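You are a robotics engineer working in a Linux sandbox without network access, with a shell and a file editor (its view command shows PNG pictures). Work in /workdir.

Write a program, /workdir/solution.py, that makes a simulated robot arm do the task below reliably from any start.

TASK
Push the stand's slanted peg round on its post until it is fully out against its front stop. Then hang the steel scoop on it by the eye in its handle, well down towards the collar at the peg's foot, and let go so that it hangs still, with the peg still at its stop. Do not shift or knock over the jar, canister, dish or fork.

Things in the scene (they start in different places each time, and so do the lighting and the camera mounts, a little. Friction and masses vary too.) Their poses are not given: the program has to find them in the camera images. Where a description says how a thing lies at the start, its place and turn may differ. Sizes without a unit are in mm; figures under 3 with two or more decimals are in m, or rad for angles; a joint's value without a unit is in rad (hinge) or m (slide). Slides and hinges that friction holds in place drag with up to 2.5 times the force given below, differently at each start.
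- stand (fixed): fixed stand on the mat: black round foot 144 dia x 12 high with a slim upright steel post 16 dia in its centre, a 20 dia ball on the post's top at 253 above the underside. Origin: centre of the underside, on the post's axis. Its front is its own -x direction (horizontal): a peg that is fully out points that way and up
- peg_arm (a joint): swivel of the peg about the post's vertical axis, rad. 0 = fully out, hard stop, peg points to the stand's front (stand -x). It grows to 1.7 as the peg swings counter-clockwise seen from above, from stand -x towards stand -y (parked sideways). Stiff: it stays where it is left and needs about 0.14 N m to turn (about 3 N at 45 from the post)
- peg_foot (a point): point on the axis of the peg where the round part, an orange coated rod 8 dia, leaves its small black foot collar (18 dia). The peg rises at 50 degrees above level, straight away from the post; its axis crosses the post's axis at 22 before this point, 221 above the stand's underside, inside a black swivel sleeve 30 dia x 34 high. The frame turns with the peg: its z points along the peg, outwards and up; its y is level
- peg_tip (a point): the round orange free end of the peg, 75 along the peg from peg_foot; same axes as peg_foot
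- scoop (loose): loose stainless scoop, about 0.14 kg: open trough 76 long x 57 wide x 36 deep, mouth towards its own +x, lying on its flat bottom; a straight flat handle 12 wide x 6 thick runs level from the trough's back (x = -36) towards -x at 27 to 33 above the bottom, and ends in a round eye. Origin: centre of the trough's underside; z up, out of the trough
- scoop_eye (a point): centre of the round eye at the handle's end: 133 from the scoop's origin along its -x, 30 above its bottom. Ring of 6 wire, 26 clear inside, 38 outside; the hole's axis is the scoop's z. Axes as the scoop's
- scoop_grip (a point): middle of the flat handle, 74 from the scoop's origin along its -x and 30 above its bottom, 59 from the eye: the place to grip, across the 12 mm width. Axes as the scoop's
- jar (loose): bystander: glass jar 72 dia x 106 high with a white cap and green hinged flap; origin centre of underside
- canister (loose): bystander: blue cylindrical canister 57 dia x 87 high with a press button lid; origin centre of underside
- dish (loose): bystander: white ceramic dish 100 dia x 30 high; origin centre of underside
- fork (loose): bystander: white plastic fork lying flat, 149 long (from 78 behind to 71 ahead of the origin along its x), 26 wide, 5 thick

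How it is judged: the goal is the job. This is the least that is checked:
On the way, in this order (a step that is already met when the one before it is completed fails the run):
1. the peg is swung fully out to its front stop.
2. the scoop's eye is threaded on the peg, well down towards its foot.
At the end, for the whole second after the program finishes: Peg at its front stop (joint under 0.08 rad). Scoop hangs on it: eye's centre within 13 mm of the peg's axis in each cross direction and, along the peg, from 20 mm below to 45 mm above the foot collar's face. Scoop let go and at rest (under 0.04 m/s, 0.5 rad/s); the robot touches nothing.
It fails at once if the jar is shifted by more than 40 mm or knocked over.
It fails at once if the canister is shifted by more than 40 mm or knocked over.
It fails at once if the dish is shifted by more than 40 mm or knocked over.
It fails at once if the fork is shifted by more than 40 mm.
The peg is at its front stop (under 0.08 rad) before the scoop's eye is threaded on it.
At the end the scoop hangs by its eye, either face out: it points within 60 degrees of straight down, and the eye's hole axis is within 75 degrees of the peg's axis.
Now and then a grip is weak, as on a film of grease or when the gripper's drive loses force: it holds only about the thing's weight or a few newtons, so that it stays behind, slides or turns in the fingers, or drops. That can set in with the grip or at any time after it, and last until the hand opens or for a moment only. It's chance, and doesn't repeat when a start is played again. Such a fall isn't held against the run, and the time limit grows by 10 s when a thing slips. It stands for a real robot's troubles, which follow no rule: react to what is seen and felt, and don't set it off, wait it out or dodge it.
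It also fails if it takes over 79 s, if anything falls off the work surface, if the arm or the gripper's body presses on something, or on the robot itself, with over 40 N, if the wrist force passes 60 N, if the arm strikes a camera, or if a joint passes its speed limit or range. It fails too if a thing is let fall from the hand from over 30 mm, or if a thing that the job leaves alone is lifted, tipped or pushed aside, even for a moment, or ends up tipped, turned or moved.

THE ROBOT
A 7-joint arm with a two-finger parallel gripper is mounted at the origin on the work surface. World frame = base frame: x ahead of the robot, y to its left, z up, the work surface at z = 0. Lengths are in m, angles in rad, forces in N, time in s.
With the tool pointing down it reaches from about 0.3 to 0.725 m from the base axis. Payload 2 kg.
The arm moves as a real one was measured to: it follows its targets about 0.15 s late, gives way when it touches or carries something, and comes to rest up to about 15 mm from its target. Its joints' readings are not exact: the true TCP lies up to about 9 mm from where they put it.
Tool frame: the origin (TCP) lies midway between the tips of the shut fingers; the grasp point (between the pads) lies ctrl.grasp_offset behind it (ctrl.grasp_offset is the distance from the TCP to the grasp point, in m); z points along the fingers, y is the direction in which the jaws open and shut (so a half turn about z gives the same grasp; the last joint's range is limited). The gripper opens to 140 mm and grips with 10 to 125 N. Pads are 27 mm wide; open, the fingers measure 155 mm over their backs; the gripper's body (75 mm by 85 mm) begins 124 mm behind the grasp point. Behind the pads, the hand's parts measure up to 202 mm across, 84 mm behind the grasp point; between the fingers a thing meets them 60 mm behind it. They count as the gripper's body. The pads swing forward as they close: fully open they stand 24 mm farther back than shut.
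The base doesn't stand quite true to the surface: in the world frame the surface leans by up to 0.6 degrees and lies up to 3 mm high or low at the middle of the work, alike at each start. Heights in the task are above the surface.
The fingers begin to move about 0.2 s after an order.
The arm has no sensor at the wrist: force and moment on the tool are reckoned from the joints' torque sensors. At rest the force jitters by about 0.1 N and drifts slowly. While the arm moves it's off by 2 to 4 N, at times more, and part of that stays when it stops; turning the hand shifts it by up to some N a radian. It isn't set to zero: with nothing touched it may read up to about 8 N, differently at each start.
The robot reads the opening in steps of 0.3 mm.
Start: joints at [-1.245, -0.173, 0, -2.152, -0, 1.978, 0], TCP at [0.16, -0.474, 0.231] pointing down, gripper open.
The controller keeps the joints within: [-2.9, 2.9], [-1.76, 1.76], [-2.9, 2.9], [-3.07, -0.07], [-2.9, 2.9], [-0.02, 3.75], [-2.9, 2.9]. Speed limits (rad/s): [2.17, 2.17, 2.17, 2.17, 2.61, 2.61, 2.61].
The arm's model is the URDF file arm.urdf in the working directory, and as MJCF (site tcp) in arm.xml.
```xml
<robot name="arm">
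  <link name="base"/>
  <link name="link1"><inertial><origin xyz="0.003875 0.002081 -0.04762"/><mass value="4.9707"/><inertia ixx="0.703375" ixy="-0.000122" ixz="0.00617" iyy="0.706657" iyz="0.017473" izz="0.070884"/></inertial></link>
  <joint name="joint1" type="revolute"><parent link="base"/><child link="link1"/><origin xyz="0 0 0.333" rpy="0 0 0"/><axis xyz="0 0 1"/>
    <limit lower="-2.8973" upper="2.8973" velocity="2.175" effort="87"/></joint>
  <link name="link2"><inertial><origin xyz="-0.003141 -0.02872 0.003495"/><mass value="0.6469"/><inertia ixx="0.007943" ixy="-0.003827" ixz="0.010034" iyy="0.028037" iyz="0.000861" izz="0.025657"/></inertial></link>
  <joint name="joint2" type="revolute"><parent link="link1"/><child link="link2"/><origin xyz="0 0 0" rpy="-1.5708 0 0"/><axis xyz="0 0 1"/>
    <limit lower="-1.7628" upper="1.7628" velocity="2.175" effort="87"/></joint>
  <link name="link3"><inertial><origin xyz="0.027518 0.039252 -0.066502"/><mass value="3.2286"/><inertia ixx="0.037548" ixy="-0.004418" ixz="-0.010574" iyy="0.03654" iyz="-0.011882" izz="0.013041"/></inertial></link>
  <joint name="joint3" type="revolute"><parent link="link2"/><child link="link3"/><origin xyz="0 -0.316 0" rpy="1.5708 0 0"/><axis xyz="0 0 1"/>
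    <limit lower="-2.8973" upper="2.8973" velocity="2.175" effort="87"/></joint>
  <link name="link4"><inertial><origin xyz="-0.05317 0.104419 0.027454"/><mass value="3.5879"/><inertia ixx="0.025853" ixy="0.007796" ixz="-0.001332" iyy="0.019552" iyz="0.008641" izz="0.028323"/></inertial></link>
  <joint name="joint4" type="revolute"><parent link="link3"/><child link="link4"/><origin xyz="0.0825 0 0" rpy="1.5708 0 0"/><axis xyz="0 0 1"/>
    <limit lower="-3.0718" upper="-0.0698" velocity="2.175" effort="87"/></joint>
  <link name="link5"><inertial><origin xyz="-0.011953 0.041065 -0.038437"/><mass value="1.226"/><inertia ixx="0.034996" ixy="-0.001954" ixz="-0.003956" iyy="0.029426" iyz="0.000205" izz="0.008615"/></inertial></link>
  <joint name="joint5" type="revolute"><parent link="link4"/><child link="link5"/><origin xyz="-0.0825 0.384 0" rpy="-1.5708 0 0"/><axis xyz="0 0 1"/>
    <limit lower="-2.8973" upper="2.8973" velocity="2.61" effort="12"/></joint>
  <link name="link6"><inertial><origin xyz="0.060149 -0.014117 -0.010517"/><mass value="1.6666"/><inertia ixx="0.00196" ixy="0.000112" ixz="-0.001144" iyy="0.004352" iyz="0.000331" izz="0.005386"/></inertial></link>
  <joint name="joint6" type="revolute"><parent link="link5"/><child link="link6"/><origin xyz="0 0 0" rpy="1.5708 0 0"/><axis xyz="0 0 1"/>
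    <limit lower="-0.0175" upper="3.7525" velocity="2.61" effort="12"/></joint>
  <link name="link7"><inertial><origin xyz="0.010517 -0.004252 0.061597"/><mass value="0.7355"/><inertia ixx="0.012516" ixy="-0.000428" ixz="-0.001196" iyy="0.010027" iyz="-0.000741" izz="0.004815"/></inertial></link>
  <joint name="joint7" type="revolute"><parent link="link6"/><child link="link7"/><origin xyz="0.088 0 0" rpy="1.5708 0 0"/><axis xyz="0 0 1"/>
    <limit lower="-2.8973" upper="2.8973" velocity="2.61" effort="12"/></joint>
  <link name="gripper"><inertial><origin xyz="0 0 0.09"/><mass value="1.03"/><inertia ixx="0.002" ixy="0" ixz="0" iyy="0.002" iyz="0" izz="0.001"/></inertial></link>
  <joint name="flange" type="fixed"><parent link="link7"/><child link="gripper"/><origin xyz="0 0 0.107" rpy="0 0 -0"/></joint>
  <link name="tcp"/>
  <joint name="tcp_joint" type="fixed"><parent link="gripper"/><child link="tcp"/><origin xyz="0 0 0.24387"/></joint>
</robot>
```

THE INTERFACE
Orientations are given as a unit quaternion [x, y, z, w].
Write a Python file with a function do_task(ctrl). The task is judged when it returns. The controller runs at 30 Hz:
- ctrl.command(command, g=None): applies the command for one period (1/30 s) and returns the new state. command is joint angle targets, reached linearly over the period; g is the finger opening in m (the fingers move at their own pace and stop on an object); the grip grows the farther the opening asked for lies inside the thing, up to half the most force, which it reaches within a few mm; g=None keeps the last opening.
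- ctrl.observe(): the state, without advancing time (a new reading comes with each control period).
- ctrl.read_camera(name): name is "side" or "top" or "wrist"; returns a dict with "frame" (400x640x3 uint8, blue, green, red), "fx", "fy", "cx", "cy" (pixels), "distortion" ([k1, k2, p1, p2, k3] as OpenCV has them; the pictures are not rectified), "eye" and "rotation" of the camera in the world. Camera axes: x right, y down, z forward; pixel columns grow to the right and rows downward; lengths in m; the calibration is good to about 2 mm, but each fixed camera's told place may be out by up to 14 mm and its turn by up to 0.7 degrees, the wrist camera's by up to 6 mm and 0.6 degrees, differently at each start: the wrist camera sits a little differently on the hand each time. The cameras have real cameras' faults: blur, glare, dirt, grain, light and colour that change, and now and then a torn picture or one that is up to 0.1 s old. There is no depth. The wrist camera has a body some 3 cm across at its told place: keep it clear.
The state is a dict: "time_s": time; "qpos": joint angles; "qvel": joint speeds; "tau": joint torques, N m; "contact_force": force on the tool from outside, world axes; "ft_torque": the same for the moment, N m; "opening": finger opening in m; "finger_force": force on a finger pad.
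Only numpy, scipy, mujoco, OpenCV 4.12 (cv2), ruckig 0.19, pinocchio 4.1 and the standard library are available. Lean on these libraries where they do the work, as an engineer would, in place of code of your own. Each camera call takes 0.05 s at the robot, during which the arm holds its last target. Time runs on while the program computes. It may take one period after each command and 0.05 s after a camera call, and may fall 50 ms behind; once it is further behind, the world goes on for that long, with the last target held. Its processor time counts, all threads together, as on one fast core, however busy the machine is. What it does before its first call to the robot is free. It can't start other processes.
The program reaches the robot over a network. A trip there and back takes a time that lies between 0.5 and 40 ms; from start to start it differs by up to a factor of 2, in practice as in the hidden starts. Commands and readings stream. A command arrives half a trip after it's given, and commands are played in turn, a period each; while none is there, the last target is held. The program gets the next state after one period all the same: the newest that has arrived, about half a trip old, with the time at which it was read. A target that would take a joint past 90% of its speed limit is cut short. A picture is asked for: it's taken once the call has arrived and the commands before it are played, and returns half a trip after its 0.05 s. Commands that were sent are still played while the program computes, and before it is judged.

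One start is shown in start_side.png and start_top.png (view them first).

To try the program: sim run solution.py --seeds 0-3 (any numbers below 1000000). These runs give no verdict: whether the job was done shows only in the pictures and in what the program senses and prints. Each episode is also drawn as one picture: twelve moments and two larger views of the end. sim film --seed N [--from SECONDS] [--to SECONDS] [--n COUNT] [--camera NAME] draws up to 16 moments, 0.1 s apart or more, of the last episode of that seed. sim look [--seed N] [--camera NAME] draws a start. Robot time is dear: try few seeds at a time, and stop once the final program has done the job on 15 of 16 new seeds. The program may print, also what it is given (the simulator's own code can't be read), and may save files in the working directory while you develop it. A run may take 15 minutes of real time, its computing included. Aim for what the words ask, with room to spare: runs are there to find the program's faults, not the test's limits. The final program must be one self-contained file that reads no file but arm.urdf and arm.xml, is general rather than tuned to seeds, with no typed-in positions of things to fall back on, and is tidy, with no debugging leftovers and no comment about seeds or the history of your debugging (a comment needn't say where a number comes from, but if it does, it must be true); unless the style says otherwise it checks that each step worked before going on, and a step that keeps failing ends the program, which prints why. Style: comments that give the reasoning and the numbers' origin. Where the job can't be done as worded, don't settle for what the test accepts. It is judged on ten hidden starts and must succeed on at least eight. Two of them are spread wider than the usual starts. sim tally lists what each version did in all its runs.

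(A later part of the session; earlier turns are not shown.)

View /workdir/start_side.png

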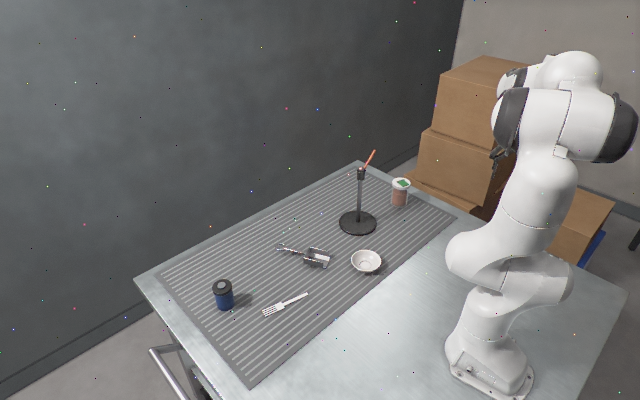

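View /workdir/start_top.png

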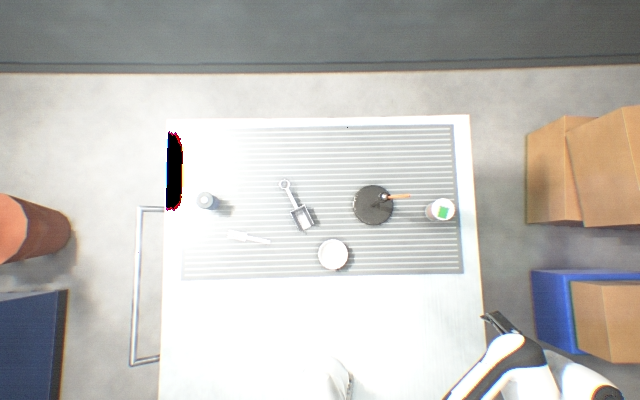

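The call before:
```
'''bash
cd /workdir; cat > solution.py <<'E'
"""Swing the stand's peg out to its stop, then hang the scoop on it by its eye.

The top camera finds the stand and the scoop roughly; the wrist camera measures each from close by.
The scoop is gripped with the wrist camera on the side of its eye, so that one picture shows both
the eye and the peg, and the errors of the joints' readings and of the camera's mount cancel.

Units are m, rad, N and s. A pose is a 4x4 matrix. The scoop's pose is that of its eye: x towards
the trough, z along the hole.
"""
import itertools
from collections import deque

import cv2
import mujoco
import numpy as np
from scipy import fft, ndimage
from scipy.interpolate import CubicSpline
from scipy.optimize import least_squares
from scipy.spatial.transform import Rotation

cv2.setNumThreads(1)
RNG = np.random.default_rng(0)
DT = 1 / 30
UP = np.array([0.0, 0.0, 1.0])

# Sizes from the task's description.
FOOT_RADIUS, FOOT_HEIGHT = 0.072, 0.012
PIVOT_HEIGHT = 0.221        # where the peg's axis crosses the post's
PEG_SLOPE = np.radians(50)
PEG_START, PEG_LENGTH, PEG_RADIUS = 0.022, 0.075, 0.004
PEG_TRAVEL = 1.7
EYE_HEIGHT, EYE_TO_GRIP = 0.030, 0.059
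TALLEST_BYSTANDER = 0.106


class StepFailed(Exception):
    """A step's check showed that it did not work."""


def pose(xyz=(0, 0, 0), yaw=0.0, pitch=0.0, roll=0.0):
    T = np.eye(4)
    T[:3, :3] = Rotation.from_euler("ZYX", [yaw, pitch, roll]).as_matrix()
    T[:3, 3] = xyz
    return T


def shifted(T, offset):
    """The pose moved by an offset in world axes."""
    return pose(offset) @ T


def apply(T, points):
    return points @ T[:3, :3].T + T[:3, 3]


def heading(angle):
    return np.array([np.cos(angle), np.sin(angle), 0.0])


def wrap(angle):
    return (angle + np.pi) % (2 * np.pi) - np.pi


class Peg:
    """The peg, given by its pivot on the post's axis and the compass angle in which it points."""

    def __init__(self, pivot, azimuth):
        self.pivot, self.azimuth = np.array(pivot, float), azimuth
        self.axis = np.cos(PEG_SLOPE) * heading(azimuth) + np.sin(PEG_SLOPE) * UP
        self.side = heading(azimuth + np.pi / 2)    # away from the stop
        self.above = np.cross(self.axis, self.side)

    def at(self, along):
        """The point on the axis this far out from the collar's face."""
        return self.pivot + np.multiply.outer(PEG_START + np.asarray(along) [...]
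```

```text
1 r0.64 az-b 1.95 az 1.78 [0.712 0.089] 0.51 t0.29 18 [-0.021  0.812  0.237 -0.951 -0.078  1.447 -2.83 ] 0.04
   hang 1.302082335740164 [ 0.33 -0.71 -0.49 -2.79 -1.35  2.62 -1.77] (array([65.,  0.]), np.float64(0.08202528303026524))
      t 0.04 0.07 3.2813229346012065
   hang 1.5057583709917586 [-0.81 -0.49  0.34 -2.64  1.27  2.55  1.59] (array([65.,  0.]), np.float64(0.16570623904127535))
      t 0.04 0.15 5.317666637515266
2 r0.70 az-b 0.32 az 0.58 [ 0.658 -0.088] 0.51 t0.27 25 [-0.577  0.877  0.781 -1.046 -0.451  1.306 -2.837] 0.03
   hang 0.6105481983825861 [ 0.45 -0.42 -0.19 -2.61 -0.8   2.77 -2.18] (array([65.,  0.]), np.float64(0.26137195127772905))
      t 0.04 0.03 1.888992433251211
   hang 1.5718607259046564 [-0.32 -0.29  0.34 -2.44  0.94  2.61  1.89] (array([65.,  0.]), np.float64(0.36449810918965975))
      t 0.04 0.04 4.9104367461561615
3 r0.53 az-b 1.74 az 1.52 [ 0.661 -0.013] 0.65 t0.27 25 [-0.151  0.708  0.145 -1.132  0.043  1.42  -2.815] 0.02
   hang 3.66669212522526 [ 0.29 -1.09 -0.36 -2.87 -0.73  2.16 -2.27] (array([55.,  0.]), np.float64(0.0065669681415059245))
      t 0.44 0.03 2.3253974267378403
   hang 3.733676737993258 [-0.85 -0.62  0.04 -2.66  0.83  2.12  1.47] (array([65., 20.]), np.float64(0.10003740820092943))
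      t 0.44 0.02 4.659575829847402
4 r0.66 az-b 0.66 az 0.89 [ 0.655 -0.088] 0.47 t0.26 25 [-0.586  0.861  0.778 -1.073 -0.441  1.318 -2.837] 0.03
   hang 0.6439531692230094 [ 0.68 -0.59 -0.43 -2.69 -1.01  2.63 -2.05] (array([65.,  0.]), np.float64(0.18289271373589644))
      t 0.04 0.02 1.6708513337713669
   hang 1.5712041254888167 [-0.31 -0.41  0.28 -2.55  0.96  2.58  1.87] (array([65.,  0.]), np.float64(0.2583211920944697))
      t 0.04 0.04 5.49146807424181
5 r0.66 az-b 1.47 az 1.15 [0.697 0.026] 0.44 t0.27 25 [ 0.031  0.838 -0.126 -0.916  0.325  1.378 -2.582] 0.01
   hang 0.6833792005507638 [ 0.14 -0.57 -0.44 -2.67 -1.01  2.64 -2.05] (array([65.,  0.]), np.float64(0.2031859562427485))
      t 0.04 0.05 2.5415299884810203
   hang 1.4669791899907396 [ 1.45  0.7  -2.18 -2.48  1.37  2.16  1.67] (array([65.,  0.]), np.float64(0.3259680128544722))
      t 0.04 0.06 4.905354767838029
6 r0.60 az-b 0.90 az 1.15 [ 0.697 -0.181] 0.44 t0.27 18 [-0.191  0.813 -0.079 -0.933 -0.041  1.446  2.818] 0.03
   hang 1.9154934288168826 [-0.03 -0.53  0.54 -2.52  2.75  3.55  0.89] (array([65.,  0.]), np.float64(0.06921146347163454))
      t 0.10 0.29 3.331865996866302
   hang 1.9136381957520028 [-0.35 -0.54  0.15 -2.68  1.13  2.34  1.45] (array([65., 10.]), np.float64(0.10489429763871616))
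      t 0.18 0.00 1.7447482913134031
7 r0.51 az-b 0.87 az 0.68 [0.721 0.122] 0.51 t0.27 18 [ 0.014  0.934  0.319 -0.748 -0.162  1.354 -2.836] 0.03
   hang 3.6892471778490408 [-0.6  -0.92  0.15 -2.78 -2.66  3.65 -0.48] (array([65., 10.]), np.float64(0.0046963086250570996))
      t 0.46 0.46 3.543934041116657
   hang 3.371525684047916 [-0.23 -0.67 -0.51 -2.63 -2.76  3.62 -0.96] (array([ 65., -10.]), np.float64(0.028963258153970273))
      t 0.39 0.00 2.5990521808963294
8 r0.50 az-b 0.71 az 0.99 [ 0.661 -0.295] 0.56 t0.27 18 [ 0.039  1.162 -1.255 -0.785  0.973  1.19   2.837] 0.04
   hang 3.7603689319119713 [ 0.47 -0.88  0.09 -2.78  2.68  3.65  0.72] (array([65., 10.]), np.float64(-8.104144679332848e-06))
      t 0.45 0.33 2.8705650624542365
   hang 3.825339074724528 [ 0.23 -0.69 -0.5  -2.63 -2.76  3.63 -0.96] (array([ 65., -10.]), np.float64(0.022420249707025164))
      t 0.44 0.00 3.800733154844128
9 r0.52 az-b 1.67 az 1.62 [0.709 0.236] 0.48 t0.26 10 [ 0.617  0.754 -0.482 -1.11   0.278  1.625  2.837] 0.06
   hang 2.3060085090761855 [-0.14 -0.89  0.6  -2.84  2.66  3.53  1.17] (array([65.,  0.]), np.float64(0.031004457266211816))
      t 0.22 0.53 4.0917320456775705
   hang 2.523613302308286 [ 0.27 -0.77 -0.99 -2.62 -2.77  3.58 -1.32] (array([65.,  0.]), np.float64(0.05098363875740208))
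      t 0.22 0.00 4.155989190912024
10 r0.56 az-b 0.74 az 0.94 [ 0.658 -0.241] 0.45 t0.26 18 [-0.21   0.712 -0.198 -1.117  0.034  1.518  2.828] 0.04
   hang 1.9557092318965843 [ 0.05 -0.63  0.46 -2.61  2.73  3.59  0.93] (array([65.,  0.]), np.float64(0.06292939483184945))
      t 0.09 0.38 3.640061680856825
   hang 2.8970252028712724 [ 0.31 -0.53 -0.57 -2.51 -2.73  3.56 -0.94] (array([ 65., -10.]), np.float64(0.08864407508410732))
      t 0.27 0.00 3.7699724375339017
11 r0.66 az-b 0.52 az 0.73 [ 0.655 -0.259] 0.50 t0.27 18 [-0.456  0.721  0.097 -1.091  0.035  1.512 -2.82 ] 0.04
   hang 0.6646749894076248 [ 0.71 -0.62 -0.49 -2.73 -1.36  2.66 -1.75] (array([65.,  0.]), np.float64(0.14308675491157752))
      t 0.04 0.00 1.6373982800828948
   hang 1.4966021175759379 [-0.42 -0.42  0.35 -2.58  1.27  2.58  1.59] (array([65.,  0.]), np.float64(0.22625877519277182))
      t 0.04 0.01 4.465694481849862
12 r0.59 az-b 1.08 az 0.73 [0.604 0.191] 0.52 t0.26 25 [ 0.409  0.506 -0.243 -1.486  0.405  1.632 -2.504] 0.01
   hang 2.093020944582908 [ 0.06 -0.84 -0.34 -2.81 -0.79  2.45 -2.23] (array([60.,  0.]), np.float64(0.06010967610987494))
      t 0.16 0.10 1.7388135952994612
   hang 2.1481237849820674 [-0.84 -0.61  0.18 -2.67  0.74  2.45  2.02] (array([60.,  0.]), np.float64(0.1230690646644983))
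      t 0.14 0.17 5.009855238172621
13 r0.63 az-b 1.32 az 1.10 [0.697 0.026] 0.67 t0.27 25 [-0.013  0.944  0.012 -0.717  0.141  1.251 -2.781] 0.02
   hang 0.9026952169293904 [ 0.21 -0.69 -0.4  -2.76 -1.    2.59 -2.06] (array([65.,  0.]), np.float64(0.11175509287066943))
      t 0.04 0.02 3.2408127751678357
   hang 1.5588601423476969 [-0.75 -0.49  0.25 -2.62  0.95  2.55  1.86] (array([65.,  0.]), np.float64(0.18589937630990105))
      t 0.04 0.11 5.111270156702428
14 r0.55 az-b 1.81 az 1.62 [0.64  0.284] 0.49 t0.27 18 [ 0.96   0.946 -1.01  -1.067  0.668  1.366  2.837] 0.04
   hang 2.1060621937770274 [-0.3  -0.67  0.43 -2.64  2.73  3.61  0.94] (array([65.,  0.]), np.float64(0.04306929042640695))
      t 0.17 0.53 4.381522617049873
   hang 3.0661194800654457 [-0.12 -0.57 -0.55 -2.55 -2.74  3.58 -0.95] (array([ 65., -10.]), np.float64(0.07618628256664683))
      t 0.38 0.12 4.046674321629894
15 r0.55 az-b 0.88 az 1.15 [ 0.658 -0.16 ] 0.56 t0.27 25 [-0.608  0.927  0.716 -0.913 -0.429  1.264 -2.837] 0.02
   hang 3.004725315486593 [ 0.76 -0.98 -0.37 -2.82 -0.72  2.24 -2.28] (array([55.,  0.]), np.float64(0.052175503513546495))
      t 0.32 0.00 1.9091349196314766
   hang 3.1383766819725722 [-0.34 -0.73  0.23 -2.69  0.66  2.29  2.07] (array([55.,  0.]), np.float64(0.10305156567393636))
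      t 0.32 0.03 4.955252149281952
16 r0.69 az-b 0.89 az 0.79 [0.412 0.248] 0.35 t0.27 25 [ 0.259  0.002  0.401 -2.193 -0.372  1.906  2.372] 0.01
   hang 1.4795212364095978 [ 0.37 -0.48 -0.46 -2.6  -1.    2.67 -2.05] (array([65.,  0.]), np.float64(0.26751917619366816))
      t 0.04 0.00 4.420213972785584
   hang 0.5000183625971459 [-0.31 -0.3  -0.01 -2.48  0.8   2.68  1.99] (array([65.,  0.]), np.float64(0.32087264062764564))
      t 0.03 0.08 2.0249725504951304
17 r0.56 az-b 1.07 az 1.41 [0.649 0.002] 0.46 t0.27 25 [ 0.126  0.648 -0.12  -1.23  -0.067  1.461  2.813] 0.02
   hang 3.3436898745695776 [-0.53 -1.45  0.88 -2.84  1.1   2.07  2.74] (array([60.,  0.]), np.float64(-5.2388221757126985e-05))
      t 0.40 0.10 2.762954483719531
   hang 1.9118193399177819 [-0.25 -0.71  0.23 -2.68  0.66  2.3   2.08] (array([55.,  0.]), np.float64(0.11553828312971515))
      t 0.19 0.02 1.4962583156698095
18 r0.69 az-b 1.46 az 1.15 [0.64  0.167] 0.46 t0.27 25 [ 0.818  1.022 -1.126 -1.039  0.754  1.205  2.837] 0.03
   hang 1.6189237478107223 [ 0.18 -0.47 -0.47 -2.59 -1.    2.67 -2.05] (array([65.,  0.]), np.float64(0.28033671726420817))
      t 0.04 0.10 5.640834911705118
   hang 0.5838689516368231 [-0.55 -0.29  0.03 -2.47  0.81  2.68  1.98] (array([65.,  0.]), np.float64(0.336841563240704))
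      t 0.04 0.09 3.029454228650126
19 r0.60 az-b 1.24 az 1.10 [0.631 0.122] 0.62 t0.27 25 [ 0.817  0.922 -1.075 -1.197  0.657  1.286  2.837] 0.03
   hang 2.7379316301374317 [-1.   -1.27  0.97 -2.82  1.18  2.35  2.73] (array([65.,  0.]), np.float64(-5.9530139920216385e-05))
      t 0.25 0.07 2.4202543083710415
   hang 0.9946750026342082 [-0.66 -0.6   0.21 -2.7   0.93  2.51  1.86] (array([65.,  0.]), np.float64(0.09601460398886408))
      t 0.04 0.07 4.157602045174254
20 r0.62 az-b 1.59 az 1.36 [0.61  0.164] 0.59 t0.27 25 [ 0.781  0.718 -0.745 -1.301  0.349  1.423  2.837] 0.03
   hang 2.039419164061667 [ 0.2  -0.72 -0.4  -2.78 -1.    2.58 -2.06] (array([65.,  0.]), np.float64(0.09323515951996608))
      t 0.14 0.05 5.1478165559829225
   hang 0.5680056843992103 [-0.57 -0.5   0.07 -2.65  0.84  2.61  1.93] (array([65.,  0.]), np.float64(0.15021832825044967))
      t 0.03 0.16 4.088674583246938
21 r0.65 az-b 0.50 az 0.68 [ 0.685 -0.265] 0.48 t0.26 18 [-0.413  0.937  0.054 -0.714  0.057  1.353 -2.814] 0.03
   hang 0.78738741763997 [ 0.68 -0.65 -0.49 -2.75 -1.36  2.65 -1.76] (array([65.,  0.]), np.float64(0.12041243425851755))
      t 0.04 0.00 2.0369405959280833
   hang 1.496986614739098 [-0.45 -0.45  0.35 -2.61  1.27  2.57  1.59] (array([65.,  0.]), np.float64(0.20376160324444959))
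      t 0.04 0.04 4.494453761324113
22 r0.67 az-b 1.54 az 1.41 [0.682 0.086] 0.58 t0.26 25 [ 0.337  0.916 -0.395 -0.813  0.182  1.267  2.831] 0.02
   hang 1.6200695692372116 [ 0.33 -0.55 -0.44 -2.66 -1.01  2.65 -2.05] (array([65.,  0.]), np.float64(0.2164670960280901))
      t 0.04 0.12 4.9811501056406815
   hang 0.662761509348226 [-0.48 -0.36  0.11 -2.53  0.86  2.64  1.94] (array([65.,  0.]), np.float64(0.27787111435631884))
      t 0.04 0.04 2.305852273418072
23 r0.62 az-b 0.88 az 1.20 [ 0.64  -0.178] 0.55 t0.26 25 [ 0.187  0.896 -0.824 -1.038  0.488  1.293  2.837] 0.03
   hang 2.300479145315241 [ 0.74 -0.73 -0.36 -2.75 -0.8   2.5  -2.22] (array([60.,  0.]), np.float64(0.12557791937160578))
      t 0.17 0.00 5.057365740764526
   hang 0.6557784105412185 [-0.03 -0.53  0.08 -2.67  0.84  2.6   1.93] (array([65.,  0.]), np.float64(0.1303026986001874))
      t 0.04 0.00 1.6302128143674715
24 r0.55 az-b 1.35 az 0.94 [0.64  0.164] 0.62 t0.27 25 [ 0.291  0.631 -0.169 -1.273  0.349  1.531 -2.568] 0.01
   hang 2.8280375395831103 [ 0.07 -0.97 -0.37 -2.81 -0.72  2.25 -2.28] (array([55.,  0.]), np.float64(0.057680521396267004))
      t 0.27 0.07 2.055096624012686
   hang 2.9690068536849927 [-1.01 -0.72  0.23 -2.69  0.66  2.3   2.08] (array([55.,  0.]), np.float64(0.10898007249405461))
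      t 0.27 0.17 4.952928270238626
25 r0.56 az-b 1.11 az 1.15 [ 0.568 -0.259] 0.53 t0.27 25 [-0.295  0.546 -0.119 -1.395 -0.08   1.525  2.814] 0.02
   hang 3.290989316301623 [-0.84 -1.41  0.89 -2.83  1.1   2.1   2.74] (array([60.,  0.]), np.float64(-4.77868538673043e-05))
      t 0.41 0.08 2.2802145558454683
   hang 2.0470276524604833 [-0.54 -0.63  0.12 -2.69  0.9   2.31  1.65] (array([65., 10.]), np.float64(0.08712583305856691))
      t 0.16 0.00 1.297767844077848
26 r0.63 az-b 1.37 az 1.68 [ 0.685 -0.235] 0.39 t0.27 18 [-0.422  0.848  0.144 -0.876 -0.011  1.42  -2.824] 0.03
   hang 1.8680755985794737 [ 0.81 -0.76 -0.48 -2.83 -1.34  2.59 -1.79] (array([65.,  0.]), np.float64(0.04674207194039415))
      t 0.09 0.00 1.9488776180810383
   hang 1.5076971507984402 [-0.33 -0.54  0.33 -2.67  1.27  2.53  1.59] (array([65.,  0.]), np.float64(0.13075862899990076))
      t 0.05 0.02 4.443235680163459
27 r0.64 az-b 1.68 az 1.36 [0.691 0.188] 0.57 t0.27 18 [ 0.337  0.745 -0.182 -1.066  0.3    1.538 -2.566] 0.03
   hang 1.6747520471722983 [ 0.13 -0.71 -0.41 -2.78 -1.09  2.59 -1.99] (array([60.,  0.]), np.float64(0.09550822906627188))
      t 0.08 0.04 2.0642669689193625
   hang 1.5230291463820262 [-0.58 -0.49  0.   -2.68  1.11  2.69  1.68] (array([65.,  0.]), np.float64(0.12782986459458634))
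      t 0.04 0.12 4.299083131765478
28 r0.64 az-b 0.47 az 0.63 [ 0.649 -0.19 ] 0.63 t0.27 25 [-0.268  0.739  0.076 -1.08  -0.251  1.427  2.673] 0.01
   hang 1.5800270702887975 [ 0.6  -0.64 -0.41 -2.73 -1.01  2.61 -2.05] (array([65.,  0.]), np.float64(0.14671910242389696))
      t 0.04 0.00 4.724896277527595
   hang 0.6131822966601307 [-0.38 -0.45  0.26 -2.58  0.96  2.56  1.86] (array([65.,  0.]), np.float64(0.22152618858386708))
      t 0.04 0.01 1.6255806762196343
29 r0.48 az-b 0.85 az 1.20 [ 0.67  -0.166] 0.60 t0.27 25 [-0.132  0.896 -0.157 -0.807 -0.014  1.282  2.814] 0.02
   hang 5.764248753293677 [ 1.26 -1.32 -0.43 -2.87 -0.92  1.73 -1.83] (array([ 55., -10.]), np.float64(-0.00035673338016506406))
      t 0.40 0.02 4.692847096662138
   hang 3.9488501022447906 [-0.97 -1.23  0.58 -2.77  1.06  1.67  1.68] (array([55.,  0.]), np.float64(-0.0016452139575022784))
      t 0.35 0.07 2.359806813988813
30 r0.52 az-b 0.95 az 1.15 [ 0.634 -0.226] 0.57 t0.28 25 [-0.68   0.866  0.596 -0.971 -0.319  1.309 -2.837] 0.02
   hang 3.837086356055134 [ 0.75 -1.13 -0.38 -2.87 -0.76  2.12 -2.24] (array([55.,  0.]), np.float64(-4.536618092298994e-05))
      t 0.44 0.00 1.9939633254406255
   hang 3.9155095755742373 [-0.44 -0.63  0.04 -2.68  0.82  2.11  1.46] (array([65., 20.]), np.float64(0.08833366240535634))
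      t 0.44 0.05 4.405184469818115
31 r0.68 az-b 1.40 az 1.20 [0.643 0.089] 0.54 t0.26 25 [ 0.017  0.648  0.118 -1.229  0.069  1.46  -2.813] 0.02
   hang 0.5697098199809847 [ 0.05 -0.47 -0.24 -2.64 -0.85  2.75 -2.15] (array([65.,  0.]), np.float64(0.22782405246143878))
      t 0.04 0.04 2.6143559685978914
   hang 1.5633675832584253 [-0.76 -0.33  0.32 -2.48  0.95  2.6   1.88] (array([65.,  0.]), np.float64(0.3254358448383212))
      t 0.04 0.10 6.152978050345048
32 r0.70 az-b 1.41 az 1.31 [0.67  0.212] 0.59 t0.27 18 [ 0.204  0.716  0.135 -1.103  0.009  1.515 -2.823] 0.04
   hang 0.6165257836011229 [ 0.39 -0.47 -0.5  -2.62 -1.35  2.74 -1.74] (array([65.,  0.]), np.float64(0.25164137776042317))
      t 0.05 0.05 2.9217974590040976
   hang 1.4910593914035113 [-0.72 -0.3   0.37 -2.48  1.26  2.64  1.61] (array([65.,  0.]), np.float64(0.33421233179533383))
      t 0.04 0.20 5.529062667502057
```

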